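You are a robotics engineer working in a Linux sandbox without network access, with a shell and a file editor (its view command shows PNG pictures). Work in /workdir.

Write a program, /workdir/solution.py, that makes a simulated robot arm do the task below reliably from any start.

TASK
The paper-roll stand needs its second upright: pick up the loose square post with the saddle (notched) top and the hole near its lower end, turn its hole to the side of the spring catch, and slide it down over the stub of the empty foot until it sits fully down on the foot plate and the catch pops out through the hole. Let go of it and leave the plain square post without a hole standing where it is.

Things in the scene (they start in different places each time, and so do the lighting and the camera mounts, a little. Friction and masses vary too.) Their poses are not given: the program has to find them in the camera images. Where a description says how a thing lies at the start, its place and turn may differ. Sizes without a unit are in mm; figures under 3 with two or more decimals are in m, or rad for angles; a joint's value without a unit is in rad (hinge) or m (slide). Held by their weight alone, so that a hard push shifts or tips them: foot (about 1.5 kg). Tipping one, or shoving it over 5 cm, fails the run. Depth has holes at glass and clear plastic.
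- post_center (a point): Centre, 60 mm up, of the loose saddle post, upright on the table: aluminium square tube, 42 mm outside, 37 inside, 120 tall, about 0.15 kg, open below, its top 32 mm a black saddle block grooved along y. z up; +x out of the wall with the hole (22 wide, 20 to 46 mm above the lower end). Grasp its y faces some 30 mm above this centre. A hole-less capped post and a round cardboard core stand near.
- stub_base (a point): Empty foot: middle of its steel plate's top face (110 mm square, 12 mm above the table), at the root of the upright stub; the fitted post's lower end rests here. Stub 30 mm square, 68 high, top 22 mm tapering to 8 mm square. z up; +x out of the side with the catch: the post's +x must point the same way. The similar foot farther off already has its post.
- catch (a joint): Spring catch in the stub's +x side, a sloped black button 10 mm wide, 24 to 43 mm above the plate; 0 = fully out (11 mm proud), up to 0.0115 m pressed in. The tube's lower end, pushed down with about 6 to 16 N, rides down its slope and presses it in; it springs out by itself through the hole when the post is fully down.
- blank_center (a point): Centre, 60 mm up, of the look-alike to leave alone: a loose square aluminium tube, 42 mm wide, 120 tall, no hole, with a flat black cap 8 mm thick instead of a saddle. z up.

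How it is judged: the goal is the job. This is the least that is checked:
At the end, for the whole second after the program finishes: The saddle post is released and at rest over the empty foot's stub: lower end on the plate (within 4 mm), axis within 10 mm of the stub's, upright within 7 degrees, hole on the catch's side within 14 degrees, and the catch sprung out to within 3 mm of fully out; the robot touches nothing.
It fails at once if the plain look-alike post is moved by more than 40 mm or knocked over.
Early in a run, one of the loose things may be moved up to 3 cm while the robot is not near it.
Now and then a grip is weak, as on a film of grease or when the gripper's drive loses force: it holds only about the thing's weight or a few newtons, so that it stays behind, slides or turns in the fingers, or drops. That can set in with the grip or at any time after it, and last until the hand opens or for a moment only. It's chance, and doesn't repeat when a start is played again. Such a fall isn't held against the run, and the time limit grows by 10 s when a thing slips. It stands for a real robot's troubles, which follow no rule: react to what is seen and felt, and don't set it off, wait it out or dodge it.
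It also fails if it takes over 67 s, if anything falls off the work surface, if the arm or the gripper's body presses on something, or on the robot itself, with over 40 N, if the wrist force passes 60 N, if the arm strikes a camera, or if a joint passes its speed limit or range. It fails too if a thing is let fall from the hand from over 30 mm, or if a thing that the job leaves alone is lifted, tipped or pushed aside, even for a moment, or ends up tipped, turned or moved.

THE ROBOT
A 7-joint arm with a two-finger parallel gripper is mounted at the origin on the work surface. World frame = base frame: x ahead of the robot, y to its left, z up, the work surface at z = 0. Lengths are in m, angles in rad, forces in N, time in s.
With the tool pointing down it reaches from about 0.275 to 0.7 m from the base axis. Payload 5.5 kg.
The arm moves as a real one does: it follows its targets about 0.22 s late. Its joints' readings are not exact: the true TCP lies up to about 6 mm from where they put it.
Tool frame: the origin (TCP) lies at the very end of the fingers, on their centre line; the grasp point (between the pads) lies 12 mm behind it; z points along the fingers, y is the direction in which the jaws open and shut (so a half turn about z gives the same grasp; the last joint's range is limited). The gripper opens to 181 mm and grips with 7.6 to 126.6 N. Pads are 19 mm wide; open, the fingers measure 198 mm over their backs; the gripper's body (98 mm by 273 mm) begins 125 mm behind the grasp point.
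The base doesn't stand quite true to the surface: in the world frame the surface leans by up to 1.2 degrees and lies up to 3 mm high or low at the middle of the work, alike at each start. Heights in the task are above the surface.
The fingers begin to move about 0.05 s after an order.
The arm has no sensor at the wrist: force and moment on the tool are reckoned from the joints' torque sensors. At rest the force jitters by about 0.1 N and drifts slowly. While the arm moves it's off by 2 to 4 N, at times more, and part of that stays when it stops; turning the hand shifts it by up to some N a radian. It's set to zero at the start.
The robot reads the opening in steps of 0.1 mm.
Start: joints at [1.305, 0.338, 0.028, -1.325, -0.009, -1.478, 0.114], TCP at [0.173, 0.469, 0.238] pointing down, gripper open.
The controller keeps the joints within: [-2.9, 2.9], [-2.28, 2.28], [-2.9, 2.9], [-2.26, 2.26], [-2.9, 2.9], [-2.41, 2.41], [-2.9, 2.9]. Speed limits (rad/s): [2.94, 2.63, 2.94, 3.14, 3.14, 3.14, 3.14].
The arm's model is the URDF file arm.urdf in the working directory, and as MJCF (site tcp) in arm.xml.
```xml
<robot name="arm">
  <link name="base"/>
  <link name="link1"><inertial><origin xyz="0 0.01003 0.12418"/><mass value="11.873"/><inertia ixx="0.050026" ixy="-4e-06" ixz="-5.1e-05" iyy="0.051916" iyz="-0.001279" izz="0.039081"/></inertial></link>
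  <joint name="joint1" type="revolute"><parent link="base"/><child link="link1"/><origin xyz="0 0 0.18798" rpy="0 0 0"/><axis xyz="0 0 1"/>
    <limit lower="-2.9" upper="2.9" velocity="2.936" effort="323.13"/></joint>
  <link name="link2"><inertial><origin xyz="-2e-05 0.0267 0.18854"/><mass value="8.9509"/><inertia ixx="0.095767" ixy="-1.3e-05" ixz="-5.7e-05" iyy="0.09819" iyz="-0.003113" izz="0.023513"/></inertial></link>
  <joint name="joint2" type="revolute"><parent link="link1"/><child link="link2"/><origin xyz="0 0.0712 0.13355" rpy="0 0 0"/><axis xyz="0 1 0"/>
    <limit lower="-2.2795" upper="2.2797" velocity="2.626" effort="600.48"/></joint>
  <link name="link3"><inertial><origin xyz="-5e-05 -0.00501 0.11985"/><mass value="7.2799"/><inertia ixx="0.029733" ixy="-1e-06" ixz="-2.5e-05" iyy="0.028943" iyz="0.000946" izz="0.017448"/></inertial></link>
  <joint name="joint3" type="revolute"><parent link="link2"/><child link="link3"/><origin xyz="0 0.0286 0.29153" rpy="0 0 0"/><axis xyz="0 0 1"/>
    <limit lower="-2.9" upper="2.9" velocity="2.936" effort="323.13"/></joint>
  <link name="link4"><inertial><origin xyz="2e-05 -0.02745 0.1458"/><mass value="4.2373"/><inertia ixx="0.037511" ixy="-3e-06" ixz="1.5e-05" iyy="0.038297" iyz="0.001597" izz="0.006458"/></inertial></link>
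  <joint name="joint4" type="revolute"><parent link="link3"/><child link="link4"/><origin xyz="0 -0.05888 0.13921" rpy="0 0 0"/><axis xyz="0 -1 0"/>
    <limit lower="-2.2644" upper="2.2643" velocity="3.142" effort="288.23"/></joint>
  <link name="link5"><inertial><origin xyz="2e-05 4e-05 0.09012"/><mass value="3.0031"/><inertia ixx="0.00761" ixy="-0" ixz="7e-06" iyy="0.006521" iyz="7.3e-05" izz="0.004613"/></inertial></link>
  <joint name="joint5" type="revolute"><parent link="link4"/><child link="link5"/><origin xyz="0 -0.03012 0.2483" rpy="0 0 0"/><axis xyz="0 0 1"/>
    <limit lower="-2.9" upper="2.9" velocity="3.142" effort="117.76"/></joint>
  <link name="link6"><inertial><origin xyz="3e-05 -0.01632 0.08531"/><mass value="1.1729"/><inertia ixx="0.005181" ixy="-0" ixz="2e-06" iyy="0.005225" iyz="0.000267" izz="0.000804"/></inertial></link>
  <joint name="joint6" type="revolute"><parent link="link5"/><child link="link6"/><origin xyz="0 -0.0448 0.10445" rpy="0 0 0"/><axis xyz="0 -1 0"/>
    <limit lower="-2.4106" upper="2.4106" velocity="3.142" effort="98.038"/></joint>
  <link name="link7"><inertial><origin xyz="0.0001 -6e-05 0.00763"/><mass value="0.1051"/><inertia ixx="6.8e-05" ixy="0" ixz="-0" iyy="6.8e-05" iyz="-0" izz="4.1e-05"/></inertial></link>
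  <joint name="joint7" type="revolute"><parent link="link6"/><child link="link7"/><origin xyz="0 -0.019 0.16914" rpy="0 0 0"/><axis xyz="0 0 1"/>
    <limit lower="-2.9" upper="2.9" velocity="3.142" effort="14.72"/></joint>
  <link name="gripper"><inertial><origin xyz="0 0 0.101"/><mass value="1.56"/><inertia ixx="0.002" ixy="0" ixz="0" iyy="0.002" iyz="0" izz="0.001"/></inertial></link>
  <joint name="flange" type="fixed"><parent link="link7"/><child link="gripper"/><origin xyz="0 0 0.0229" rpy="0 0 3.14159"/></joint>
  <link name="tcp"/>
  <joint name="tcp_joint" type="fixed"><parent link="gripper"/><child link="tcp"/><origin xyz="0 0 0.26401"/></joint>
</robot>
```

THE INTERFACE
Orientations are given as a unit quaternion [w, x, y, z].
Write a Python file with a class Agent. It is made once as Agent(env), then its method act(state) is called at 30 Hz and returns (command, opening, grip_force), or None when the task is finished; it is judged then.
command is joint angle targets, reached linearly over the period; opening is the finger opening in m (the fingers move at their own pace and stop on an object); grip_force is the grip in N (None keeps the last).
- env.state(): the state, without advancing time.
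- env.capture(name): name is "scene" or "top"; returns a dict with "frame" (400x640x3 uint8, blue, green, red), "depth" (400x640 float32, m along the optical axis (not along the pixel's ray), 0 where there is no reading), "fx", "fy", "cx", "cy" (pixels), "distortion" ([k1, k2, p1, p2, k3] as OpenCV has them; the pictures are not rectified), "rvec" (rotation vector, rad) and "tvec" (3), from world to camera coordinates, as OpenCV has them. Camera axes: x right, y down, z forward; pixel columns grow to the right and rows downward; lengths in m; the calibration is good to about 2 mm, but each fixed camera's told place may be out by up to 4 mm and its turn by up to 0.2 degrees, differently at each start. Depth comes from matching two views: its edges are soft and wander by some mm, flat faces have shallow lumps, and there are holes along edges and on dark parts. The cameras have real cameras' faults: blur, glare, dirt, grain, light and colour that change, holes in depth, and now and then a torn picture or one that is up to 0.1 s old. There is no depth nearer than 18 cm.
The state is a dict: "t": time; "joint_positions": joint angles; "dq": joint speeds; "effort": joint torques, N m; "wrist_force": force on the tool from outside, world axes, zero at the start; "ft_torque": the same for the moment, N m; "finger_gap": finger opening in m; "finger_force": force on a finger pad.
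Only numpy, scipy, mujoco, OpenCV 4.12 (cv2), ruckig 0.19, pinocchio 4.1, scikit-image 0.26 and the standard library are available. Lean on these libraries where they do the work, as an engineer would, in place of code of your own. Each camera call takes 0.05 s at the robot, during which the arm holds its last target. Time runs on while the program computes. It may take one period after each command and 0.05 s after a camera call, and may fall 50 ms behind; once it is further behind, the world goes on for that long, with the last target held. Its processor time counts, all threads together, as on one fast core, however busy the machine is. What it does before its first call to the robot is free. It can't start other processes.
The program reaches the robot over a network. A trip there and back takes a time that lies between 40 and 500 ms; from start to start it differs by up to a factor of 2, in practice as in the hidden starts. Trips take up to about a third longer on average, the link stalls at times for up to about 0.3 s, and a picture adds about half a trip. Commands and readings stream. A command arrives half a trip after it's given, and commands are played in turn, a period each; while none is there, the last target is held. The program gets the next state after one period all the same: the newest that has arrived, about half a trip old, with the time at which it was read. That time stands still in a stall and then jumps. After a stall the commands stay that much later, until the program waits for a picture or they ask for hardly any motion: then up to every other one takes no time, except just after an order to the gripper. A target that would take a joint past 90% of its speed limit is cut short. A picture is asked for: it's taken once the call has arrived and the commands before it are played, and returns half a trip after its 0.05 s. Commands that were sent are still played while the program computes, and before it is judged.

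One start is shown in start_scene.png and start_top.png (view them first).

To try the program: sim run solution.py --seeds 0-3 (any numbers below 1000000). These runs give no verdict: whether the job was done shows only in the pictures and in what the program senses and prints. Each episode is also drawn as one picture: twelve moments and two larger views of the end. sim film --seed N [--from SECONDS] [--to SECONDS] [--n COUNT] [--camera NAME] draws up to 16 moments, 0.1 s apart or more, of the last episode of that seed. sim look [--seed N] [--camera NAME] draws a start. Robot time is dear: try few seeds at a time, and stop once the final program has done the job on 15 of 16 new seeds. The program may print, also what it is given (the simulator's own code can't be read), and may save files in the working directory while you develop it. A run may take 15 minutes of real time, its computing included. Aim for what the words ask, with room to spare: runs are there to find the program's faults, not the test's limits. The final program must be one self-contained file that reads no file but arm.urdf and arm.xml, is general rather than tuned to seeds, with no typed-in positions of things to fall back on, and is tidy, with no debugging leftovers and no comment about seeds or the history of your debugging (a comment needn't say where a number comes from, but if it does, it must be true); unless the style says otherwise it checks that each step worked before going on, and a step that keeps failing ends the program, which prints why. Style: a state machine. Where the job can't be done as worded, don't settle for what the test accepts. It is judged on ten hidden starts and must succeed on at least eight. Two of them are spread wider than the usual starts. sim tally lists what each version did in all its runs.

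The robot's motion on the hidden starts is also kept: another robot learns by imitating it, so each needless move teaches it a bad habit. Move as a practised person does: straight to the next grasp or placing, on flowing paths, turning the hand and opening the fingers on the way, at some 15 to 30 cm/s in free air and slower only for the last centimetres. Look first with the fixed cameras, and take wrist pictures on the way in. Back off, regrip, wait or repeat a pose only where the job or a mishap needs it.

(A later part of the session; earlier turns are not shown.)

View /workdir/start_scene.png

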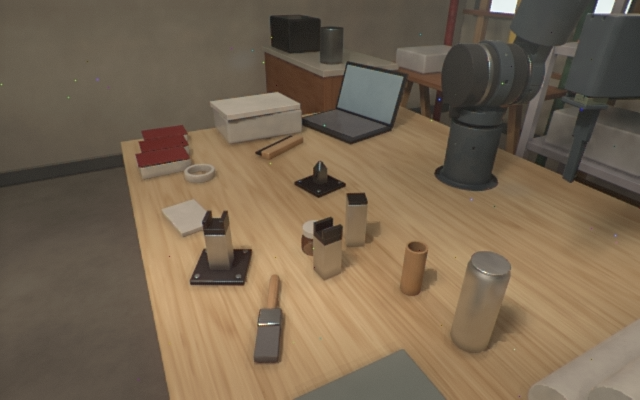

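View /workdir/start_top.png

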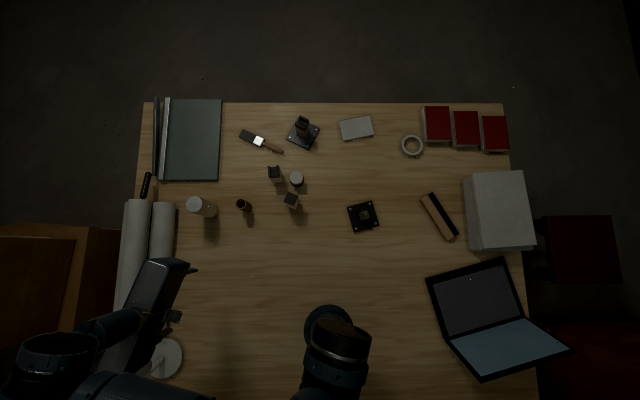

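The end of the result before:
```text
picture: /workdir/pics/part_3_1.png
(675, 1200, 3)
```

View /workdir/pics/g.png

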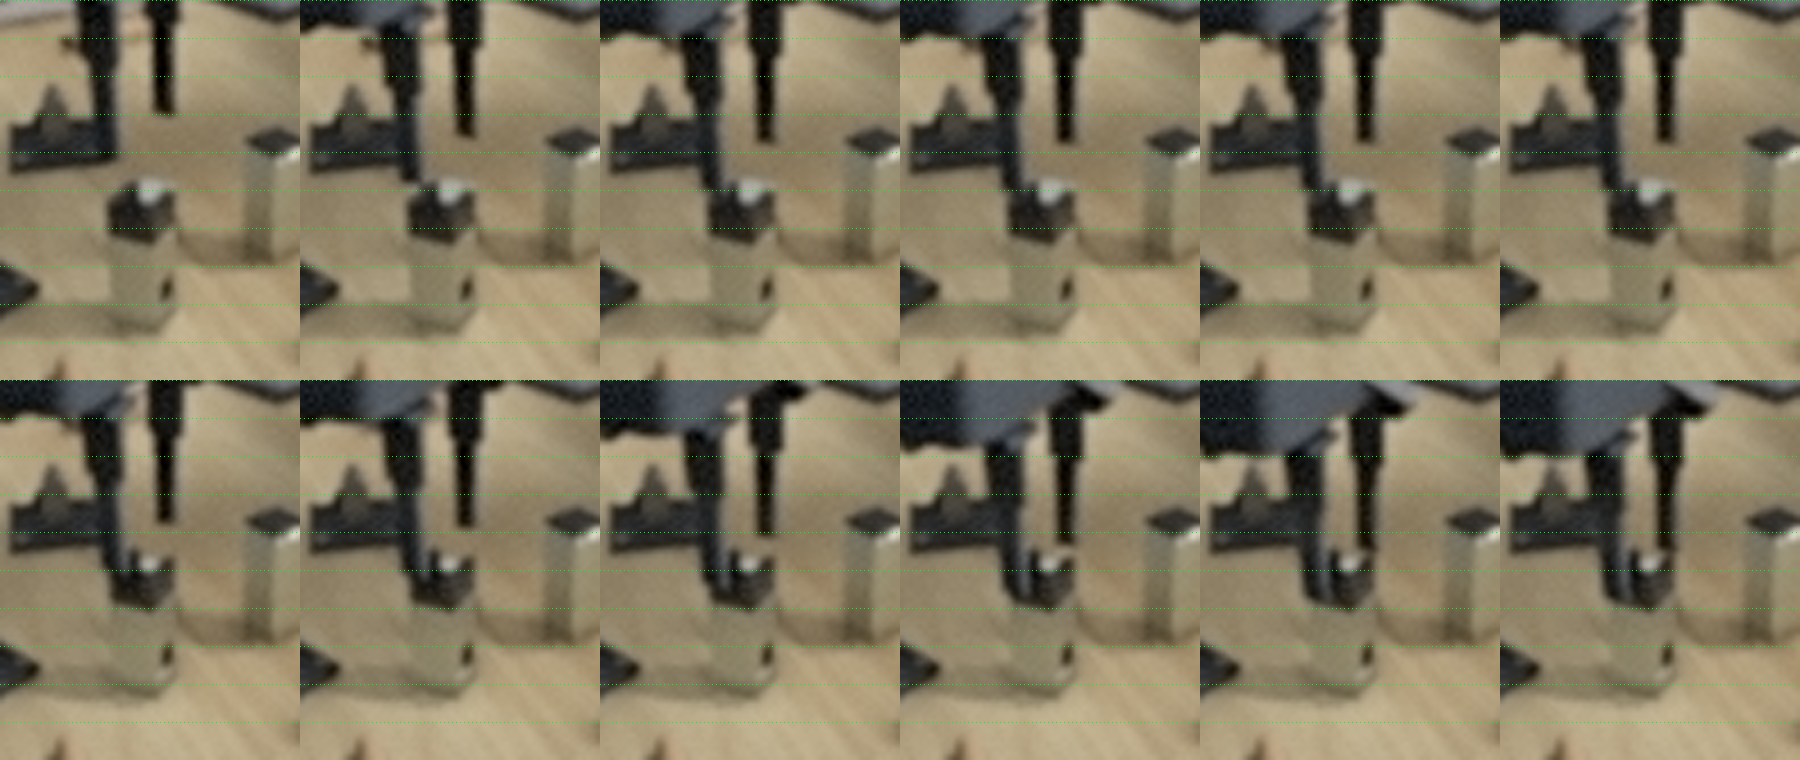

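```bash
cd /workdir; cat > solution.py <<'E'
"""Fit the loose saddle post over the stub of the empty foot, its hole on the catch's side.

The program is a state machine (class Agent). A run without mishap goes

    survey -> approach -> align -> grasp -> carry -> aim -> insert -> check -> release

and regrip, recover, withdraw and stand_up deal with slips and drops.

Everything is reckoned in the surface frame: the scene camera's picture of the world, levelled
so that the work surface is z = 0. The hand and the post in it are measured in the same pictures
as their goals, which cancels most of the error of the camera mount and of the joint readings.
"""
from collections import Counter
from itertools import product

import cv2
import mujoco
import numpy as np
import ruckig
from scipy import ndimage
from scipy.optimize import least_squares
from scipy.spatial import cKDTree
from scipy.spatial.transform import Rotation

cv2.setNumThreads(1)

# The parts (m). The foot's heights are above the work surface.
POST_HALF, POST_HEIGHT = 0.021, 0.120
GROOVE_HALF, GROOVE_FLOOR = 0.012, 0.102
PLATE_HALF, PLATE_TOP = 0.055, 0.012
STUB_HALF, STUB_TOP = 0.015, 0.080
TAPER_START, TAPER_SLOPE = 0.058, 0.5
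CATCH_HALF, CATCH_PROUD, CATCH_BOTTOM, CATCH_TOP = 0.005, 0.011, 0.036, 0.055

# The robot.
DT = 1 / 30
JOINT_RANGE = np.array([2.9, 2.28, 2.9, 2.26, 2.9, 2.41, 2.9]) - 0.06
JOINT_STEP = 0.7 * DT * np.array([2.94, 2.63, 2.94, 3.14, 3.14, 3.14, 3.14])
SHOULDER_HEIGHT, WRIST_LENGTH, WRIST_REACH = 0.3215, 0.456, 0.775
FINGER_HALF_WIDTH, FINGER_THICKNESS, FINGER_LENGTH = 0.0095, 0.0095, 0.078

# How the job is done.
GRIP_FORCE = 18.0       # carries the push on the catch, yet slides before the wrist is overloaded
GRASP_HEIGHT = 0.078    # fingertips above the post's lower end
LOOK_GAP = 0.011        # fingertips above the post's top for the last look before grasping
HOVER_GAP = 0.016       # post's lower end above the stub's tip for the look before inserting
PASS_GAP = 0.028        # room kept above things that are passed over
PRESS_DEPTH = 0.0012    # how far the post is ordered past the face it is to rest on
SEAT_TOLERANCE = 0.0025
BLOCKED_FORCE = 28.0
TRAVEL = (0.26, 0.7)    # speed (m/s) and acceleration (m/s^2)
DESCEND = (0.15, 0.45)
PRESS = (0.07, 0.12)
TURN = (1.7, 3.5)       # rad/s and rad/s^2
SETTLE_TIME = 0.27      # the arm trails its targets
GOOD_FIT = 0.6          # largest mean robust cost of a shape fit that is believed
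MAX_VISITS = 6          # a state entered more often than this ends the program

# A hand pose is an array: TCP position, yaw and pitch about the jaw axis in the surface frame,
# and the angle of joint 3, which swings the elbow.
X, Y, Z, YAW, PITCH, SWIVEL = range(6)


class Failure(Exception):
    """The job can't be carried on; the message says why."""


# ---------------------------------------------------------------------------------- geometry

def wrap(angle, period=2 * np.pi):
    return (angle + period / 2) % period - period / 2


def rotation(yaw, pitch=0.0):
    c, s, cp, sp = np.cos(yaw), np.sin(yaw), np.cos(pitch), np.sin(pitch)
    return np.array([[c * cp, -s, c * sp], [s * cp, c, s * sp], [-sp, 0.0, cp]])


class Frame:
    """A rigid pose. A post's origin is its lower end, a foot's is on the work surface."""

    def __init__(self, position, R):
        self.p, self.R = np.array(position, float), R

    def __matmul__(self, other):
        return Frame(self.outer(other.p), self.R @ other.R)

    def inverse(self):
        return Frame(-self.p @ self.R, self.R.T)

    def inner(self, points):
        return (points - self.p) @ self.R

    def outer(self, points):
        return np.asarray(points) @ self.R.T + self.p

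    def turned(self, angle):
        return Frame(self.p, self.R @ rotation(angle))

    @property
    def yaw(self):
        return np.arctan2(-self.R[0, 1], self.R[1, 1])

    @property
    def pitch(self):
        return np.arctan2(-self.R[2, 0], self.R[2, 2])


def hand_frame(pose):
    """Frame at the TCP with y along the jaws and z towards the wrist."""
    return Frame(pose[:3], rotation(pose[YAW], pose[PITCH]))


def plane_frame(plane):
    """Frame on the plane z = a x + b y + c."""
    normal = np.array([-plane[0], -plane[1], 1.0])
    R = Rotation.align_vectors([normal / np.linalg.norm(normal)], [[0, 0, 1]])[0].as_matrix()
    return Frame((0, 0, plane[2]), R)


def horizontal_distance(a, b):
    return np.linalg.norm(a[..., :2] - b[..., :2], axis=-1)


# Signed distances from points, given in a thing's own frame, to its surface.

def box_distance(points, centre, half):
    d = np.abs(points - centre) - half
    return np.linalg.norm(np.maximum(d, 0), axis=1) + np.minimum(d.max(axis=1), 0)


def capped_distance(points):
    return box_distance(points, (0, 0, POST_HEIGHT / 2), (POST_HALF, POST_HALF, POST_HEIGHT / 2))


def saddle_distance(points):
    groove = np.minimum(GROOVE_HALF - np.abs(points[:, 0]), points[:, 2] - GROOVE_FLOOR)
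    return np.maximum(capped_distance(points), groove)


def foot_distance(points):
    plate = box_distance(points, 0, (PLATE_HALF, PLATE_HALF, PLATE_TOP))
    stub = box_distance(points, 0, (STUB_HALF, STUB_HALF, STUB_TOP))
    taper = (np.abs(points[:, :2]).max(axis=1) - STUB_HALF
             + TAPER_SLOPE * (points[:, 2] - TAPER_START)) / np.hypot(1, TAPER_SLOPE)
    return np.minimum(plate, np.maximum(stub, taper))


def finger_distance(points, gap):
    folded = np.column_stack([points[:, 0], np.abs(points[:, 1]), points[:, 2]])
    return box_distance(folded, (0, (gap + FINGER_THICKNESS) / 2, FINGER_LENGTH),
                        (FINGER_HALF_WIDTH, FINGER_THICKNESS / 2, FINGER_LENGTH))


def four_sides(tilt, offset):
    return [(*rotation(k * np.pi / 2) @ (1, 0, tilt), offset) for k in range(4)]


# The foot as convex solids for ray casting: each row (n, d) is a half space n . x <= d.
CATCH_SLOPE = CATCH_PROUD / (CATCH_TOP - CATCH_BOTTOM)
FOOT_SOLIDS = [
    np.array([(0, 0, 1.0, 0)]),
    np.array(four_sides(0, PLATE_HALF) + [(0, 0, 1, PLATE_TOP)]),
    np.array(four_sides(0, STUB_HALF) + [(0, 0, 1, STUB_TOP)]
             + four_sides(TAPER_SLOPE, STUB_HALF + TAPER_SLOPE * TAPER_START)),
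]
CATCH_SOLID = np.array([
    (-1, 0, 0, 0), (0, 1, 0, CATCH_HALF), (0, -1, 0, CATCH_HALF), (0, 0, -1, -CATCH_BOTTOM),
    (1, 0, CATCH_SLOPE, STUB_HALF + CATCH_SLOPE * CATCH_TOP)])


def cast(solid, frame, eye, rays):
    """Depth at which each ray enters a convex solid, infinite where it misses."""
    slope = rays @ frame.R @ solid[:, :3].T
    with np.errstate(divide="ignore"):
        depth = (solid[:, 3] - solid[:, :3] @ frame.inner(eye)) / slope
    enter = np.where(slope < 0, depth, -np.inf).max(axis=-1)
    leave = np.where(slope > 0, depth, np.inf).min(axis=-1)
    return np.where(enter < leave, enter, np.inf)


# -------------------------------------------------------------------------------- perception

class Camera:
    """A fixed camera, levelled on the work surface as it appears in its first picture."""

    def __init__(self, shot):
        self.K = np.array([[shot["fx"], 0, shot["cx"]], [0, shot["fy"], shot["cy"]], [0, 0, 1]])
        self.distortion = np.asarray(shot["distortion"], float)
        rows, columns = shot["depth"].shape
        pixels = np.mgrid[:columns, :rows].T.reshape(-1, 1, 2).astype(np.float32)
        xy = cv2.undistortPoints(pixels, self.K, self.distortion).reshape(rows, columns, 2)
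        self.rays = np.dstack([xy, np.ones((rows, columns), np.float32)])
        R = cv2.Rodrigues(np.asarray(shot["rvec"], float))[0]
        self.frame = Frame(np.ravel(shot["tvec"]), R).inverse()

        points = self.cloud(shot["depth"])[::5]
        basis = np.column_stack([points[:, :2], np.ones(len(points))])
        flat = np.abs(points[:, 2]) < 0.02
        for tolerance in (0.008, 0.005, 0.004, 0.004):
            self.plane = np.linalg.lstsq(basis[flat], points[flat, 2], rcond=None)[0]
            flat = np.abs(points[:, 2] - basis @ self.plane) < tolerance
        self.frame = plane_frame(self.plane).inverse() @ self.frame

    def cloud(self, depth):
        """The points seen in and around the arm's reach, in front of its base."""
        valid = (depth > 0) & (depth < 1.8)
        points = self.frame.outer(self.rays[valid] * depth[valid, None])
        radius = np.hypot(points[:, 0], points[:, 1])
        return points[(radius > 0.2) & (radius < 0.85) & (points[:, 0] > 0.1)
                      & (points[:, 2] > -0.03)]

    def project(self, points):
        """Pixel coordinates and depths of points."""
        seen = self.frame.inner(points)
        pixels = cv2.projectPoints(seen, np.zeros(3), np.zeros(3), self.K, self.distortion)[0]
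        return pixels[:, 0], seen[:, 2]


class View:
    """One picture, with the points in it that stand above the work surface."""

    def __init__(self, camera, shot):
        self.camera, self.depth = camera, shot["depth"]
        self.grey = cv2.cvtColor(shot["frame"], cv2.COLOR_BGR2GRAY).astype(np.float32)
        points = camera.cloud(self.depth)
        self.points = points[points[:, 2] > PLATE_TOP / 2]

    def around(self, centre, radius, low, high):
        points = between(self.points, low, high)
        return points[horizontal_distance(points, centre) < radius]

    def sample(self, points):
        """Brightness at each point's pixel, and how far behind the point the depth there lies."""
        pixels, depth = self.camera.project(points)
        where = pixels[:, ::-1].T
        measured = ndimage.map_coordinates(self.depth, where, order=0)
        behind = np.where(measured > 0, measured - depth, np.nan)
        return ndimage.map_coordinates(self.grey, where, order=1), behind


def between(points, low, high):
    return points[(points[:, 2] > low) & (points[:, 2] < high)]


def clusters(points):
    """Groups of points that hang together seen from above; stray points are dropped."""
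    if len(points) == 0:
        return []
    cells = np.floor(points[:, :2] / 0.005).astype(int)
    cells = tuple((cells - cells.min(axis=0)).T)
    counts = np.zeros([c.max() + 1 for c in cells], int)
    np.add.at(counts, cells, 1)
    labels = ndimage.label(counts >= 2, np.ones((3, 3)))[0][cells]
    return [points[labels == k] for k, n in enumerate(np.bincount(labels)) if k and n >= 25]


def uprights(views, low, high):
    """The middle of the top of each slim thing that has a part between two heights."""
    tops = []
    for group in clusters(between(np.vstack([view.points for view in views]), low, high)):
        height = np.percentile(group[:, 2], 97)
        corners = np.percentile(group[group[:, 2] > height - 0.02, :2], [5, 95], axis=0)
        if np.ptp(corners, axis=0).max() < 0.07:
            tops.append(np.append(corners.mean(axis=0), height))
    return tops


def misfit(distances):
    return 0.5 * np.mean(np.log1p((distances / 0.0015) ** 2)) if len(distances) else np.inf


def fit(distance, clouds, guess, turn_axes=(Z,), move_axes=(X, Y, Z)):
    """Fit a shape to the scene camera's points and, if given, the top camera's.

    The top camera's points may shift sideways as a whole, as its mount has an error of its own.
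    Returns the shape's frame, the misfit and that shift.
    """
    points = np.vstack(clouds)
    if len(points) < 40:
        return guess, np.inf, np.zeros(3)
    from_top = np.arange(len(points)) >= len(clouds[0])
    weight = np.where(from_top, 0.6, 1.0)
    free = [*move_axes, *(3 + axis for axis in turn_axes), *((6, 7) if from_top.any() else ())]

    def unpack(values):
        full = np.zeros(9)
        full[free] = values
        turn = cv2.Rodrigues(full[3:6] / 0.03)[0]
        return Frame(guess.p + full[:3], guess.R @ turn), full[6:]

    def residuals(values):
        frame, shift = unpack(values)
        distances = weight * distance(frame.inner(points - np.outer(from_top, shift)))
        return np.concatenate([distances, 0.2 * values])

    result = least_squares(residuals, np.zeros(len(free)), loss="cauchy", f_scale=0.0015,
                           x_scale=0.004, max_nfev=20, ftol=1e-3, gtol=None)
    frame, shift = unpack(result.x)
    return frame, misfit(result.fun[:len(points)]), shift


def best_yaw(distance, points, position, period):
    frames = [Frame(position, rotation(yaw)) for yaw in np.arange(0, period, np.pi / 16)]
    return min(frames, key=lambda frame: misfit(distance(frame.inner(points)) / 2))


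def saddle_posts(views, tops):
    """The frames of those of the upright things that are saddle posts, the best match first."""
    found = []
    for top in tops:
        base = top - (0, 0, POST_HEIGHT)
        clouds = [view.around(top, 0.038, base[Z] + 0.05, top[Z] + 0.01) for view in views]
        square, cost, shift = fit(capped_distance, clouds, best_yaw(
            capped_distance, np.vstack(clouds), base, np.pi / 2))
        if cost > 2 * GOOD_FIT:
            continue
        fits = [(square, cost, shift)] + [fit(saddle_distance, clouds, square.turned(angle))
                                          for angle in (0, np.pi / 2)]
        head_costs = []
        for (frame, _, shift), shape in zip(fits, (capped_distance, *[saddle_distance] * 2)):
            points = np.vstack([clouds[0], *(cloud - shift for cloud in clouds[1:])])
            head = between(points, top[Z] - 0.025, np.inf)
            head_costs.append(misfit(shape(frame.inner(head))))
        best = int(np.argmin(head_costs))
        if best > 0 and fits[best][1] < GOOD_FIT:
            found.append((head_costs[best] / head_costs[0], fits[best][0]))
    return [frame for _, frame in sorted(found, key=lambda entry: entry[0])]


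def fit_foot(views, guess):
    clouds = [view.around(guess.p, 0.085, 0, STUB_TOP + 0.005) for view in views]
    return fit(foot_distance, clouds, guess, move_axes=(X, Y))


def catch_costs(view, foot):
    """How badly the depth around the stub matches a catch on each of the foot's four sides."""
    camera = view.camera
    pixel, depth = camera.project(foot.outer([(0, 0, STUB_TOP / 2)]))
    column, row = np.round(pixel[0]).astype(int)
    half = int(0.036 * camera.K[0, 0] / depth[0]) + 2
    window = np.s_[max(row - half, 0):row + half + 1, max(column - half, 0):column + half + 1]
    measured = view.depth[window]
    if measured.size == 0:
        return np.zeros(4)
    rays = cv2.resize(camera.rays[window], None, fx=3, fy=3) @ camera.frame.R.T

    def as_seen(fine):
        coarse = cv2.resize(fine, measured.shape[::-1], interpolation=cv2.INTER_AREA)
        return cv2.GaussianBlur(coarse, (0, 0), 0.8)

    bare = np.min([cast(solid, foot, camera.frame.p, rays) for solid in FOOT_SOLIDS], axis=0)
    usable = measured > bare.min() - 0.03
    noise = np.hypot(0.002, 0.3 * np.hypot(*np.gradient(as_seen(bare))))[usable]
    costs = []
    for side in range(4):
        catch = cast(CATCH_SOLID, foot.turned(side * np.pi / 2), camera.frame.p, rays)
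        model = as_seen(np.minimum(bare, catch))
        # Small shifts of the whole picture say nothing about the catch, so they are fitted away.
        shifts = np.dstack([*np.gradient(model), np.ones_like(model)])[usable] / noise[:, None]
        error = (measured - model)[usable] / noise
        weight = np.ones(len(error))
        for _ in range(3):
            shift = np.linalg.lstsq(shifts * weight[:, None], error * weight, rcond=None)[0]
            rest = (error - shifts @ shift) / 2
            weight = 1 / np.hypot(1, rest)
        costs.append(2 * np.log1p(rest ** 2).sum())
    return np.array(costs)


def find_foot(views, tops):
    """The empty foot with +x on its catch's side, or None if either is in doubt."""
    fits = []
    for top in tops:
        points = views[-1].around(top, 0.085, 0, STUB_TOP)
        guess = best_yaw(foot_distance, points, top * (1, 1, 0), np.pi / 2)
        if misfit(foot_distance(guess.inner(points)) / 2) < 1.5 * GOOD_FIT:
            fits.append(fit_foot(views, guess))
    foot, cost, shift = min(fits, key=lambda entry: entry[1], default=(None, np.inf, None))
    if cost > GOOD_FIT:
        return None
    costs = catch_costs(views[0], foot) + catch_costs(views[1], Frame(foot.p + shift, foot.R))
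    best, second = np.argsort(costs)[:2]
    return foot.turned(best * np.pi / 2) if costs[second] - costs[best] > 15 else None


def hole_vote(view, post):
    """+1 if the picture puts the hole on the post's +x side, -1 if on its -x side, else 0."""
    eye = post.inner(view.camera.frame.p)
    side = np.sign(eye[X])
    if abs(eye[X]) < 0.33 * np.hypot(eye[X], eye[Y]):
        return 0

    def patch(low, high):
        grid = product([side * POST_HALF], np.linspace(-0.006, 0.006, 5), np.linspace(low, high, 7))
        grey, behind = view.sample(post.outer(list(grid)))
        return grey, behind, ~(behind < -0.008)

    grey, behind, in_sight = patch(0.026, 0.040)
    wall_grey, _, wall_in_sight = patch(0.054, 0.070)
    in_sight &= np.isfinite(behind) | (np.isfinite(behind).mean() > 0.5)
    if min(in_sight.mean(), wall_in_sight.mean()) < 0.6:
        return 0
    brightness = np.median(grey[in_sight]) / max(np.median(wall_grey[wall_in_sight]), 1)
    recess = np.nanmedian(behind[in_sight])
    if brightness < 0.8 and recess > 0.003:
        return side
    if brightness > 0.8 and recess < 0.003:
        return -side
    return 0


def find_fallen(views, clutter):
    """The saddle post where it lies on its side, among the points that weren't there before."""
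    known = cKDTree(clutter)
    clouds = [between(view.points, 0.015, 0.09) for view in views]
    clouds = [c[np.isinf(known.query(c, distance_upper_bound=0.007)[0])] for c in clouds]
    fits = []
    for group in clusters(np.vstack(clouds)):
        upper = group[group[:, 2] > 0.03]
        if len(upper) < 60:
            continue
        centre, size, angle = cv2.minAreaRect(upper[:, :2].astype(np.float32))
        if not 0.07 < max(size) < 0.18:
            continue
        centre = np.array([*centre, np.median(upper[:, 2]) - POST_HALF + 0.002])
        heading = np.radians(angle) + (np.pi / 2 if size[1] > size[0] else 0)
        near = [c[horizontal_distance(c, centre) < 0.075] for c in clouds]
        for end, roll in product((0, np.pi), (0, np.pi / 2)):
            R = rotation(heading + end, np.pi / 2) @ rotation(roll)
            guess = Frame(centre - R[:, Z] * POST_HEIGHT / 2, R)
            fits.append(fit(saddle_distance, near, guess, turn_axes=(X, Y, Z)))
    post, cost, _ = min(fits, key=lambda entry: entry[1], default=(None, np.inf, None))
    return post if cost < GOOD_FIT else None


# ------------------------------------------------------------------------------------ motion

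class Arm:
    """Kinematics between joint angles and hand poses."""

    TOOL_FLIP = Frame((0, 0, 0), np.diag([1.0, -1.0, -1.0]))
    SOLVED_JOINTS = [0, 1, 3, 4, 5, 6]

    def __init__(self):
        self.model = mujoco.MjModel.from_xml_path("arm.xml")
        self.data = mujoco.MjData(self.model)
        self.site = self.model.site("tcp").id
        self.surface = Frame((0, 0, 0), np.eye(3))

    def tool(self, q):
        self.data.qpos[:] = q
        mujoco.mj_kinematics(self.model, self.data)
        return Frame(self.data.site_xpos[self.site],
                     self.data.site_xmat[self.site].reshape(3, 3).copy())

    def hand(self, q):
        return self.surface.inverse() @ self.tool(q) @ self.TOOL_FLIP

    def pose(self, q):
        hand = self.hand(q)
        yaw = q[0] - q[6]
        return np.array([*hand.p, yaw + wrap(hand.yaw - yaw), hand.pitch, q[2]])

    def solve(self, pose, q):
        """Joint angles for a pose, found from nearby ones, and whether they reach it in range."""
        goal = self.surface @ hand_frame(pose) @ self.TOOL_FLIP
        q = np.array(q, float)
        q[2] = pose[SWIVEL]
        jacobian = np.zeros((6, 7))
        for _ in range(12):
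            tool = self.tool(q)
            error = np.append(goal.p - tool.p, cv2.Rodrigues(goal.R @ tool.R.T)[0])
            if np.abs(error).max() < 2e-5:
                break
            mujoco.mj_comPos(self.model, self.data)
            mujoco.mj_jacSite(self.model, self.data, jacobian[:3], jacobian[3:], self.site)
            J = jacobian[:, self.SOLVED_JOINTS]
            step = J.T @ np.linalg.solve(J @ J.T + 1e-5 * np.eye(6), error)
            q[self.SOLVED_JOINTS] += step / max(1, np.abs(step).max() / 0.4)
        return q, np.abs(error).max() < 1e-3 and np.all(np.abs(q) <= JOINT_RANGE) and q[3] < -0.1

    def reach(self, pose):
        """The pose with the least elbow swing that keeps the joints in range, or None."""
        for swivel in sorted(np.arange(-8, 9) * 0.15, key=abs):
            bearing = np.arctan2(pose[Y], pose[X])
            seed = [bearing, 0.5, 0, -1.3, 0, -1.35, bearing - pose[YAW]]
            if abs(seed[6]) > JOINT_RANGE[6] + 1:
                break
            swung = np.append(pose[:SWIVEL], swivel)
            if self.solve(swung, seed)[1]:
                return swung
        return None

    def can_follow(self, path, q):
        for pose in (*path[::3], path[-1]):
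            previous, (q, reached) = q, self.solve(pose, q)
            if not reached or np.any(np.abs(q - previous) > 5 * JOINT_STEP):
                return False
        return True

    def ceiling(self, pose):
        """The greatest TCP height within the arm's reach at a pose's place."""
        wrist = self.surface.outer(hand_frame(pose).outer((0, 0, WRIST_LENGTH)))
        rise = np.sqrt(max(WRIST_REACH ** 2 - wrist[X] ** 2 - wrist[Y] ** 2, 0))
        return pose[Z] + SHOULDER_HEIGHT + rise - wrist[Z]


class Skyline:
    """A height map of the things on the work surface."""

    CELL, SIZE = 0.01, 201

    def __init__(self, points):
        self.heights = np.zeros((self.SIZE, self.SIZE), np.float32)
        np.maximum.at(self.heights, self.cells(points), points[:, 2])
        self.widened = {}

    def cells(self, points):
        index = np.round(points[:, :2] / self.CELL).astype(int) + self.SIZE // 2
        return tuple(np.clip(index, 0, self.SIZE - 1).T)

    def highest(self, points, radius):
        """The greatest height within a radius of each point."""
        size = 2 * int(round(radius / self.CELL)) + 1
        if size not in self.widened:
            disc = cv2.getStructuringElement(cv2.MORPH_ELLIPSE, (size, size))
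            self.widened[size] = cv2.dilate(self.heights, disc)
        return self.widened[size][self.cells(points)]

    def floor(self, pose, parts):
        """The least TCP height at which parts (points in the hand, radius) pass over it all."""
        hand = hand_frame(pose)
        needs = [self.highest(hand.outer(points), radius) - hand.outer(points)[:, 2]
                 for points, radius in parts]
        return pose[Z] + np.concatenate(needs).max()


BODY_OUTLINE = (np.array(list(product((-0.06, 0.06), (-0.12, -0.04, 0.04, 0.12), (0.125, 0.26)))),
                0.04)


def ramp(change, pace):
    """The offsets, one per period, of a smooth straight move from rest to rest."""
    length, angle = np.linalg.norm(change[:3]), np.abs(change[3:] * (1, 2, 2)).max()
    if max(length, angle) < 1e-6:
        return change[None]
    speed, acceleration = 1 / np.maximum(length / np.array(pace), angle / np.array(TURN))
    move = ruckig.InputParameter(1)
    move.target_position = [1.0]
    move.max_velocity, move.max_acceleration = [speed], [acceleration]
    move.max_jerk = [acceleration / 0.15]
    trajectory = ruckig.Trajectory(1)
    ruckig.Ruckig(1).calculate(move, trajectory)
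    times = np.linspace(0, trajectory.duration, int(trajectory.duration / DT) + 2)[1:]
    return np.outer([trajectory.at_time(t)[0][0] for t in times], change)


def blend(start, *legs):
    """The path made of overlapping ramps, each given as (first period, offsets)."""
    path = np.tile(start, (max(first + len(offsets) for first, offsets in legs), 1))
    for first, offsets in legs:
        path[first:first + len(offsets)] += offsets
        path[first + len(offsets):] += offsets[-1]
    return path


def vertical(height):
    return np.array([0, 0, height, 0, 0, 0.0])


def line(start, goal, pace):
    return blend(start, (0, ramp(goal - start, pace)))


def drop_in(start, goal, pace, free_height):
    """A descent that has made its sideways correction once it has come down by free_height."""
    down = ramp(vertical(goal[Z] - start[Z]), pace)
    across = ramp(goal - start - down[-1], DESCEND)
    lead = len(across) - np.count_nonzero(down[:, Z] > -free_height)
    return blend(start, (0, across), (max(lead, 0), down))


def arc(start, goal, floor, ceiling):
    """Up, across and down in one sweep, with the corners cut as far as floor(pose) allows."""
    across = ramp(goal - start - vertical(goal[Z] - start[Z]), TRAVEL)
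    track = start + across
    limits = np.array([ceiling(pose) for pose in track])
    needs = np.minimum([floor(pose) for pose in track], limits)
    scale = np.array([1, 1, 1, 0.04, 0.1, 0])
    under_way = (np.linalg.norm(across * scale, axis=1) > 0.003) & (
        np.linalg.norm((across[-1] - across) * scale, axis=1) > 0.003)
    needs[~under_way] = -np.inf
    top = max(needs.max(), start[Z], goal[Z])
    up, down = ramp(vertical(top - start[Z]), TRAVEL), ramp(vertical(goal[Z] - top), DESCEND)
    if top > max(start[Z], goal[Z]) or not under_way.any():
        earliest_fall = len(up)
    else:
        earliest_fall = 0

    def clear(lead, fall):
        path = blend(start, (0, up), (lead, across), (fall, down))
        return np.all(path[lead:lead + len(across), Z] >= needs - 0.001)

    lead = next(n for n in range(len(up) + 1) if clear(n, len(up) + len(across)))
    first = max(earliest_fall, lead + len(across) - len(down))
    fall = next(n for n in range(first, first + len(up) + len(across) + 1) if clear(lead, n))
    path = blend(start, (0, up), (lead, across), (fall, down))
    limits = np.pad(limits, (lead, len(path) - lead - len(across)), mode="edge")
    path[:, Z] = np.minimum(path[:, Z], limits)
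    return path


# ------------------------------------------------------------------------- the state machine

class Agent:
    """Each state is a generator that yields one command per period and returns the next state."""

    def __init__(self, env):
        self.env = env
        self.arm = Arm()
        self.cameras = {}
        self.state = self.q = self.pose = self.home = self.opening = None
        self.hand_error = np.zeros(3)   # the TCP as seen less the TCP by the joint readings
        self.clutter = None             # points on everything but the post
        self.foot = self.post = None
        self.held = None                # the post's frame in the hand's, while it is gripped
        self.hole_votes = 0             # the evidence that self.post's +x is the hole's side
        self.commands = self.run()

    def act(self, state):
        self.state = state
        return next(self.commands, None)

    def run(self):
        self.q = np.array(self.state["joint_positions"], float)
        self.opening = self.state["finger_gap"]
        visits, step = Counter(), self.survey
        try:
            while step is not None:
                name = step.__name__
                visits[name] += 1
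                if visits[name] > MAX_VISITS:
                    raise Failure(f"'{name}' was tried {MAX_VISITS} times without success")
                step = yield from step()
        except Failure as reason:
            print(f"Stopped: {reason}.")

    def report(self, message):
        print(f"{self.state['t']:5.1f} s: {message}")

    # Moving and sensing.

    def command(self):
        return self.q.copy(), self.opening, GRIP_FORCE

    def hold(self, seconds):
        for _ in range(round(seconds / DT)):
            yield self.command()

    def step_to(self, pose):
        """One period's move, or several if it would be too fast for a joint."""
        q, reached = self.arm.solve(pose, self.q)
        if not reached:
            raise Failure("the hand's path leaves the arm's reach")
        periods = max(int(np.ceil(np.max(np.abs(q - self.q) / JOINT_STEP))), 1)
        self.pose = pose.copy()
        for self.q in np.linspace(self.q, q, periods + 1)[1:]:
            yield self.command()

    def follow(self, path, trouble=lambda: False, braking=0.25):
        """Follow a path to its end (True), or brake along it as soon as there is trouble."""
        for index, pose in enumerate(path):
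            yield from self.step_to(pose)
            if trouble():
                for at in index + np.cumsum(np.linspace(1, 0, round(braking / DT) + 1)[1:]):
                    yield from self.step_to(
                        np.array([np.interp(at, np.arange(len(path)), c) for c in path.T]))
                return False
        return True

    def follow_guarded(self, path, force):
        """Follow a path; if the hand meets a force, go back to where it was stopped (False)."""
        rest = np.array(self.state["wrist_force"])
        if (yield from self.follow(
                path, lambda: np.linalg.norm(self.state["wrist_force"] - rest) > force, 0)):
            return True
        relieved = self.pose.copy()
        relieved[Z] = max(relieved[Z], self.arm.hand(self.state["joint_positions"]).p[Z])
        yield from self.follow(line(self.pose, relieved, TRAVEL))
        return False

    def sweep(self, goal, start=None):
        """The path to a pose over the things on the surface."""
        things = self.clutter
        if self.held is None:
            parts = [([(0, y * self.opening / 2, 0) for y in (-1, 0, 1)], 0.05)]
            if self.post is not None:
                things = np.vstack([things, self.post.outer(self.post_corners())])
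        else:
            parts = [(self.held.outer(self.post_corners()), 0.04)]
        skyline = Skyline(things - self.hand_error * (1, 1, 0))
        return arc(self.pose if start is None else start, goal,
                   lambda pose: skyline.floor(pose, [*parts, BODY_OUTLINE]) + PASS_GAP,
                   self.arm.ceiling)

    @staticmethod
    def post_corners():
        return np.array(list(product((-POST_HALF, POST_HALF), (-POST_HALF, POST_HALF),
                                     (0, POST_HEIGHT / 2, POST_HEIGHT))))

    def rise_to(self, height):
        height = min(height, self.arm.ceiling(self.pose))
        yield from self.follow(line(self.pose, self.pose + vertical(max(height - self.pose[Z], 0)),
                                    TRAVEL))

    def capture(self, name):
        shot = self.env.capture(name)
        self.state = self.env.state()
        if name not in self.cameras:
            self.cameras[name] = Camera(shot)
        return View(self.cameras[name], shot)

    def look(self):
        """A scene picture once the arm is at rest, and the hand's frame by the joint readings."""
        yield from self.hold(SETTLE_TIME)
        view = self.capture("scene")
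        return view, self.arm.hand(self.state["joint_positions"])

    def gripping(self):
        return abs(self.state["finger_gap"] - 2 * POST_HALF) < 0.004

    def close_fingers(self):
        """Close on the post; True once the fingers press on something of its width."""
        yield from self.hold(0.13)
        self.opening = 0.0
        deadline = self.state["t"] + 1.8
        while self.state["t"] < deadline:
            yield self.command()
            if self.gripping() and self.state["finger_force"] > 0.7 * GRIP_FORCE:
                return True
            if self.state["finger_gap"] < POST_HALF:
                break
        return False

    def open_fingers(self):
        self.opening, self.held = 2 * POST_HALF + 0.024, None
        yield from self.hold(0.13)

    # What is known about the things.

    def on_stub(self, post):
        return horizontal_distance(post.p, self.foot.p) < POST_HALF

    def seated(self, post):
        return (self.on_stub(post) and post.p[Z] < PLATE_TOP + SEAT_TOLERANCE
                and self.faces_catch(post))

    def faces_catch(self, post):
        return self.hole_votes > 0 and abs(wrap(post.yaw - self.foot.yaw)) < np.radians(14)

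    def track_post(self, post, view):
        """Take a new sighting of the post, keeping its +x on the side the evidence favours."""
        if self.post is not None and post.R[:, X] @ self.post.R[:, X] < 0:
            post = post.turned(np.pi)
        if not (self.on_stub(post) and post.p[Z] < STUB_TOP):
            self.hole_votes += hole_vote(view, post)
        if self.hole_votes < 0:
            post, self.hole_votes = post.turned(np.pi), -self.hole_votes
        self.post = post

    def standing_post(self, views, below):
        """The loose saddle post, if it stands on the surface or on the empty foot."""
        tops = [top for top in uprights(views, GROOVE_FLOOR - 0.004, below)
                if POST_HEIGHT - 0.01 < top[Z] < POST_HEIGHT + PLATE_TOP / 2 + 0.002
                or horizontal_distance(top, self.foot.p) < 1.5 * PLATE_HALF]
        for post in saddle_posts(views, tops):
            if post.p[Z] < PLATE_TOP / 2 or horizontal_distance(post.p, self.foot.p) < 0.08:
                return post
        return None

    def refit_post(self, view, guess, shape=saddle_distance, radius=0.045):
        """The post near where it should be, or None. It is taken as plumb unless it clearly leans."""
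        points = view.around(guess.p, radius + 0.1, max(guess.p[Z] - 0.02, 2 * PLATE_TOP), 1)
        inner = guess.inner(points)
        points = points[(np.hypot(inner[:, X], inner[:, Y]) < radius)
                        & (inner[:, Z] < POST_HEIGHT + 0.006)]
        if horizontal_distance(guess.p, self.foot.p) < PLATE_HALF:
            points = points[(foot_distance(self.foot.inner(points)) > 0.004)
                            | (np.abs(saddle_distance(guess.inner(points))) < 0.003)]
        post, cost, _ = fit(shape, [points], Frame(guess.p, rotation(guess.yaw)))
        leaning, leaning_cost, _ = fit(shape, [points], guess, turn_axes=(Y, Z))
        if abs(leaning.pitch) > 0.04 and leaning_cost < 0.8 * cost:
            post, cost = leaning, leaning_cost
        on_head = np.abs(saddle_distance(between(post.inner(points), GROOVE_FLOOR, 1))) < 0.003
        return post if cost < GOOD_FIT and on_head.sum() >= 15 else None

    def sight_held_post(self, view, hand):
        """Measure how the post sits in the fingers; False if it isn't found there."""
        expected = hand @ self.held

        def post_and_fingers(points):
            fingers = finger_distance(self.held.outer(points) - hand.R.T @ self.hand_error,
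                                      2 * POST_HALF)
            return np.minimum(saddle_distance(points), fingers)

        post = self.refit_post(view, expected, post_and_fingers)
        if post is None or np.linalg.norm(post.p - expected.p) > 0.006:
            # It has moved in the fingers, so they are no guide to where it is.
            for slide in (0, -0.012, 0.015, 0.03, 0.045):
                guess = expected if post is None else post
                moved = self.refit_post(view, Frame(guess.p + (0, 0, slide), guess.R))
                if moved is not None:
                    post = self.refit_post(view, moved) or moved
                    break
        if post is None:
            return False
        self.post = expected
        self.track_post(post, view)
        self.held = hand.inverse() @ self.post
        return True

    def note_clutter(self, views, below):
        points = between(np.vstack([view.points for view in views]), 0.02, below)
        points = np.vstack([np.empty((0, 3)), *clusters(points)])[::2]
        points = points[capped_distance(self.post.inner(points)) > 0.014]
        self.clutter = points if self.clutter is None else np.vstack([self.clutter, points])

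    # Planning.

    def nearest_turn(self, pose, period):
        """The reachable poses that differ from a pose by whole periods of yaw, nearest first."""
        yaw = self.pose[YAW] + wrap(pose[YAW] - self.pose[YAW], period)
        turns = [np.array([*pose[:3], yaw + k * period, *pose[PITCH:]]) for k in (0, -1, 1, -2, 2)]
        return [swung for swung in map(self.arm.reach, turns) if swung is not None]

    def pose_holding(self, post):
        """The hand pose, nearest in yaw to the present one, that puts the held post at a frame."""
        hand = post @ self.held.inverse()
        yaw = self.pose[YAW] + wrap(hand.yaw - self.pose[YAW])
        position = post.p - rotation(yaw, hand.pitch) @ self.held.p
        return np.array([*position, yaw, hand.pitch, self.pose[SWIVEL]])

    def over_stub(self, height, yaw):
        return Frame(self.foot.p + (0, 0, height), rotation(yaw))

    def grasp_pose(self, yaw):
        """The pose for a grasp on the standing post's y faces, at the turn nearest to a yaw."""
        tips = self.post.outer((0, 0, GRASP_HEIGHT)) - self.hand_error
        return np.array([*tips, yaw + wrap(self.post.yaw - yaw, np.pi), 0, self.pose[SWIVEL]])

    def choose_grasp(self):
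        """Of the grasp's half turns, the one that needs the least turning over the whole job."""
        def effort(pose):
            turn = wrap(self.foot.yaw - self.post.yaw, 2 * np.pi if self.hole_votes else np.pi)
            ends = [self.arm.reach(np.array([*self.foot.p[:2], 0.18, pose[YAW] + t, 0, 0]))
                    for t in (turn, turn - np.copysign(2 * np.pi, turn))]
            onward = min((abs(end[YAW] - pose[YAW]) + 3 * abs(end[SWIVEL])
                          for end in ends if end is not None), default=100)
            return abs(pose[YAW] - self.pose[YAW]) + 3 * abs(pose[SWIVEL]) + onward

        options = self.nearest_turn(self.grasp_pose(self.pose[YAW]), np.pi)
        if not options:
            raise Failure("the post is out of reach")
        return min(options, key=effort)

    def widest_opening(self, pose):
        """The opening that shares the room between the post and its neighbours, and that room."""
        hand = hand_frame(pose)
        near = self.clutter[horizontal_distance(self.clutter, hand.p) < 0.2]
        near = hand.inner(near - self.hand_error) + (0, 0, 0.003)
        rooms = [(min(gap / 2 - POST_HALF, finger_distance(near, gap).min(initial=1)), gap)
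                 for gap in np.arange(0.05, 0.097, 0.002)]
        room, gap = max(rooms)
        return gap, room

    # The states of a run without mishap.

    def survey(self):
        """Find the foot, the post and everything else with both cameras."""
        yield self.command()
        if self.home is None:
            self.cameras.clear()
        views = [self.capture("scene"), self.capture("top")]
        if self.home is None:
            self.arm.surface = plane_frame(np.mean([v.camera.plane for v in views], axis=0))
            self.pose = self.arm.pose(self.q)
        below = self.pose[Z] - 0.015
        stubs = [top for top in uprights(views, 0.05, below) if abs(top[Z] - STUB_TOP) < 0.012]
        self.foot = find_foot(views, stubs) or self.foot
        if self.foot is None:
            self.report("the empty foot or its catch wasn't made out; looking again")
            return self.survey
        post = self.standing_post(views, below)
        if post is None and self.clutter is not None:
            self.post, self.hole_votes = find_fallen(views, self.clutter), 0
            if self.post is not None:
                return self.stand_up
        if post is None:
            self.report("the saddle post wasn't made out; looking again")
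            return self.survey
        self.track_post(post, views[0])
        self.note_clutter(views, below)
        if self.home is None:
            self.home = self.pose.copy()
        return self.release if self.seated(self.post) else self.approach

    def approach(self):
        """Bring the open fingers to just above the post."""
        goal = self.choose_grasp()
        self.opening = self.widest_opening(goal)[0]
        goal[Z] = self.post.p[Z] + POST_HEIGHT + LOOK_GAP
        yield from self.follow(self.sweep(goal))
        return self.align

    def align(self):
        """Measure the post, which may have been moved, and the fingers in one picture."""
        view, hand = yield from self.look()
        below = hand.p[Z] - 0.004
        post = self.refit_post(view, self.post)
        if post is None or horizontal_distance(post.p, self.post.p) > 0.004:
            tops = [top for top in uprights([view], GROOVE_FLOOR - 0.004, below)
                    if horizontal_distance(top, self.post.p) < 0.05]
            post = next(iter(saddle_posts([view], tops)), post)
        if post is None:
            self.report("the post isn't under the hand")
            return self.recover
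        self.track_post(post, view)
        self.note_clutter([view], below - 0.004)

        gap = self.state["finger_gap"]
        points = view.around(hand.p, gap / 2 + 0.03, hand.p[Z] + 0.008, hand.p[Z] + 0.068)
        fingers, cost, _ = fit(lambda p: finger_distance(p, gap), [points],
                               Frame(hand.p + self.hand_error, hand.R), (), (X, Y))
        if cost > GOOD_FIT:
            self.report("the fingers weren't made out; looking again")
            return self.align
        self.hand_error = fingers.p - hand.p
        return self.grasp

    def grasp(self):
        goal = self.grasp_pose(self.pose[YAW])
        goal = self.arm.reach(goal) if not self.arm.solve(goal, self.q)[1] else goal
        if goal is None:
            return self.approach
        self.opening, room = self.widest_opening(goal)
        if room < 0.002:
            raise Failure("there is no room for the fingers beside the post")
        far_off = horizontal_distance(goal, self.pose) > room / 2
        path = drop_in(self.pose, goal, DESCEND, 0.003 if far_off else 0.025)
        if not (yield from self.follow_guarded(path, 15)):
            self.report("the fingers met something on the way down")
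            return self.recover
        if not (yield from self.close_fingers()):
            self.report("the fingers didn't get a firm hold")
            return self.recover
        self.held = hand_frame(self.pose).inverse() @ self.post
        if self.on_stub(self.post) and self.faces_catch(self.post):
            return self.insert
        return self.carry

    def carry(self):
        """Take the post to just above the stub, turning its hole to the catch on the way."""
        yaw, period = self.foot.yaw, 2 * np.pi
        if not self.hole_votes:
            # The hole's side is still unknown: arrive with an x face in the camera's sight.
            eye = self.cameras["scene"].frame.p - self.foot.p
            aside = wrap(yaw - np.arctan2(eye[Y], eye[X]), np.pi)
            yaw += np.clip(aside, -0.95, 0.95) - aside
            period = np.pi
        goals = []
        for turn in np.arange(0, 2 * np.pi, period):
            hover = self.over_stub(STUB_TOP + HOVER_GAP, yaw + turn)
            goals += self.nearest_turn(self.pose_holding(hover), 2 * np.pi)
        if not goals:
            raise Failure("the foot is out of reach")
        goal = min(goals, key=lambda g: abs(g[YAW] - self.pose[YAW]) + 3 * abs(g[SWIVEL]))
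        if not (yield from self.follow(self.sweep(goal), lambda: not self.gripping())):
            self.report("the post slipped out of the fingers")
            return self.recover
        return self.aim

    def aim(self):
        """Measure the held post and the stub in one picture."""
        view, hand = yield from self.look()
        if not self.gripping():
            self.report("the post slipped out of the fingers")
            return self.recover
        foot, cost, _ = fit_foot([view], self.foot)
        if cost > GOOD_FIT or horizontal_distance(foot.p, self.foot.p) > 0.005:
            stubs = [top for top in uprights([view], 0.05, STUB_TOP + 0.004)
                     if horizontal_distance(top, self.foot.p) < 0.05]
            fits = [fit_foot([view], Frame(top * (1, 1, 0), self.foot.R)) for top in stubs]
            foot, cost, _ = min([(foot, cost, None), *fits], key=lambda entry: entry[1])
        if cost < GOOD_FIT:
            moved = horizontal_distance(foot.p, self.foot.p) > 0.005
            self.foot = foot if moved else Frame((foot.p + self.foot.p) / 2, self.foot.R)
        if not self.sight_held_post(view, hand):
            self.report("the post wasn't made out in the fingers; looking again")
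            return self.aim
        if not self.hole_votes or abs(wrap(self.post.yaw - self.foot.yaw)) > np.pi / 4:
            self.report("turning the hole to the catch")
            return self.carry
        return self.insert

    def insert(self):
        """Slide the post down the stub and over the catch until it presses on the plate."""
        goal = self.pose_holding(self.over_stub(PLATE_TOP - PRESS_DEPTH, self.foot.yaw))
        if not self.arm.solve(goal, self.q)[1]:
            goal = self.arm.reach(goal)
        if goal is None:
            raise Failure("the foot is out of reach")
        path = drop_in(self.pose, goal, PRESS, max(self.post.p[Z] - STUB_TOP, 0.002))
        yield from self.follow_guarded(path, BLOCKED_FORCE)
        return self.check

    def check(self):
        """See, before letting go, whether the post is fully down."""
        view, hand = yield from self.look()
        if not self.gripping():
            self.report("the post slipped out of the fingers")
            return self.recover
        if not self.sight_held_post(view, hand):
            self.report("the post wasn't made out on the stub")
            return self.recover
        if self.seated(self.post):
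            return self.release
        self.report(f"the post is {1000 * (self.post.p[Z] - PLATE_TOP):.0f} mm above the plate")
        entered = self.on_stub(self.post) and self.post.p[Z] < TAPER_START
        return self.regrip if entered and self.faces_catch(self.post) else self.carry

    def release(self):
        """Let go, lift the fingers clear and confirm that the post has stayed seated."""
        yield from self.open_fingers()
        yield from self.rise_to(self.post.p[Z] + POST_HEIGHT + 0.04)
        view, _ = yield from self.look()
        post = self.refit_post(view, self.post)
        if post is None or not self.seated(post):
            self.report("the post isn't seen seated")
            return self.recover
        self.report("the post is seated, its hole at the catch")
        return None

    # The states that deal with mishaps.

    def regrip(self):
        """Take a fresh grip on a post that slid in the fingers on its way down the stub."""
        yield from self.open_fingers()
        goal = self.pose.copy()
        goal[Z] = self.post.p[Z] + GRASP_HEIGHT
        yield from self.follow(line(self.pose, goal, DESCEND))
        if not (yield from self.close_fingers()):
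            self.report("the fingers didn't get a firm hold")
            return self.recover
        self.held = hand_frame(self.pose).inverse() @ self.post
        view, hand = yield from self.look()
        if not self.sight_held_post(view, hand):
            return self.recover
        return self.insert

    def recover(self):
        """Open the hand, lift it clear and look for the post from there."""
        if self.held is not None:
            self.post = hand_frame(self.pose) @ self.held
        yield from self.open_fingers()
        near_foot = horizontal_distance(self.pose, self.foot.p) < 0.1
        yield from self.rise_to(POST_HEIGHT + PASS_GAP + (TAPER_START if near_foot else 0))
        view, hand = yield from self.look()
        post = self.standing_post([view], hand.p[Z] - 0.008)
        if post is None and near_foot:
            post = self.refit_post(view, self.over_stub(CATCH_TOP, self.post.yaw), radius=0.06)
        if post is None:
            return self.withdraw
        if not self.on_stub(post):
            self.hole_votes = 0
        self.track_post(post, view)
        return self.release if self.seated(self.post) else self.approach

    def withdraw(self):
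        """Take the arm back out of both cameras' way."""
        self.post, self.hole_votes = None, 0
        yield from self.follow(self.sweep(self.home))
        yield from self.hold(SETTLE_TIME)
        return self.survey

    def stand_up(self):
        raise Failure("the post has fallen over")
        yield
E
cat > dev/wrap.py <<'E'
import sys,pickle,time,os; sys.path.insert(0,'/workdir')
import numpy as np, solution as S
class Env:
    def __init__(s,e,f): s.e=e; s.f=f
    def state(s): return s.e.state()
    def capture(s,n):
        c=s.e.capture(n); pickle.dump(('shot',n,c,s.e.state()),s.f); s.f.flush(); return c
def F(f): return None if f is None else np.round([*(f.p*1e3),np.degrees(f.yaw),np.degrees(f.pitch)],1).tolist()
class Agent(S.Agent):
    def __init__(s,env):
        name='/workdir/logs/%d_%d.pkl'%(time.time()*10%1e6,os.getpid()); print(name); s.f=open(name,'wb'); s.cur=''
        super().__init__(Env(env,s.f))
        for n in 'survey approach align grasp carry aim insert check release regrip recover withdraw stand_up'.split(): s.wrap(n)
    def wrap(s,n):
        g=getattr(s,n)
        def w():
            s.cur=n; t=s.state['t']; r=yield from g()
            if n in('survey','align','aim','check','regrip','recover','release','stand_up'): print(f"  {n} {t:.1f}-{s.state['t']:.1f} post",F(s.post),'foot',F(s.foot)and F(s.foot)[:4],'votes',s.hole_votes,'herr',np.round(s.hand_error[:2]*1e3,1),'held',F(s.held),'F',np.round(s.state['wrist_force']),'q37',np.round(s.q[[2,6]],2),'op',round(s.opening,3))
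            return r
        w.__name__=n; setattr(s,n,w)
    def act(s,st):
        c=super().act(st); pickle.dump(('st',s.cur,st,None if s.pose is None else s.pose.copy(),c),s.f); s.f.flush(); return c
E
mkdir -p logs; cat > dev/t5.py <<'E'
from common import *
sys.path.insert(0,'/workdir')
import solution as S,time
from wrap import F
class E:
    def __init__(s,d): s.d=d
    def state(s): return st
    def capture(s,n): return s.d[n=='top']
st=dict(t=0,joint_positions=np.array([1.305,.338,.028,-1.325,-.009,-1.478,.114]),finger_gap=.18,wrist_force=np.zeros(3))
for i in range(len(fs)):
  d=load(i)
  for k in(0,2):
    a=S.Agent(E(d[k:k+2])); a.act(st); t=time.process_time(); a.act(st); t=time.process_time()-t
    v=S.View(a.cameras['scene'],d[k]); p=a.post; eye=p.inner(v.camera.frame.p); sd=np.sign(eye[0])
    import itertools as I
    pt=lambda l,h:v.sample(p.outer(list(I.product([sd*.021],np.linspace(-.006,.006,5),np.linspace(l,h,7)))))
    g,b=pt(.026,.04); g2,b2=pt(.054,.07)
    so=a.standing_post([v],.2)
    print(i,round(t,2),F(p)[:4],F(a.foot)[:4],a.hole_votes,'cos %.2f br %.2f rec %.1f nan %.1f occ %.1f'%(eye[0]/np.hypot(*eye[:2]),np.median(g)/np.median(g2),np.nanmedian(b)*1e3,np.isnan(b).mean(),(b<-.008).mean()),round(a.opening,3),None if so is None else np.round((so.p-p.p)*1e3,1))
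E
OMP_NUM_THREADS=1 python dev/t5.py
```

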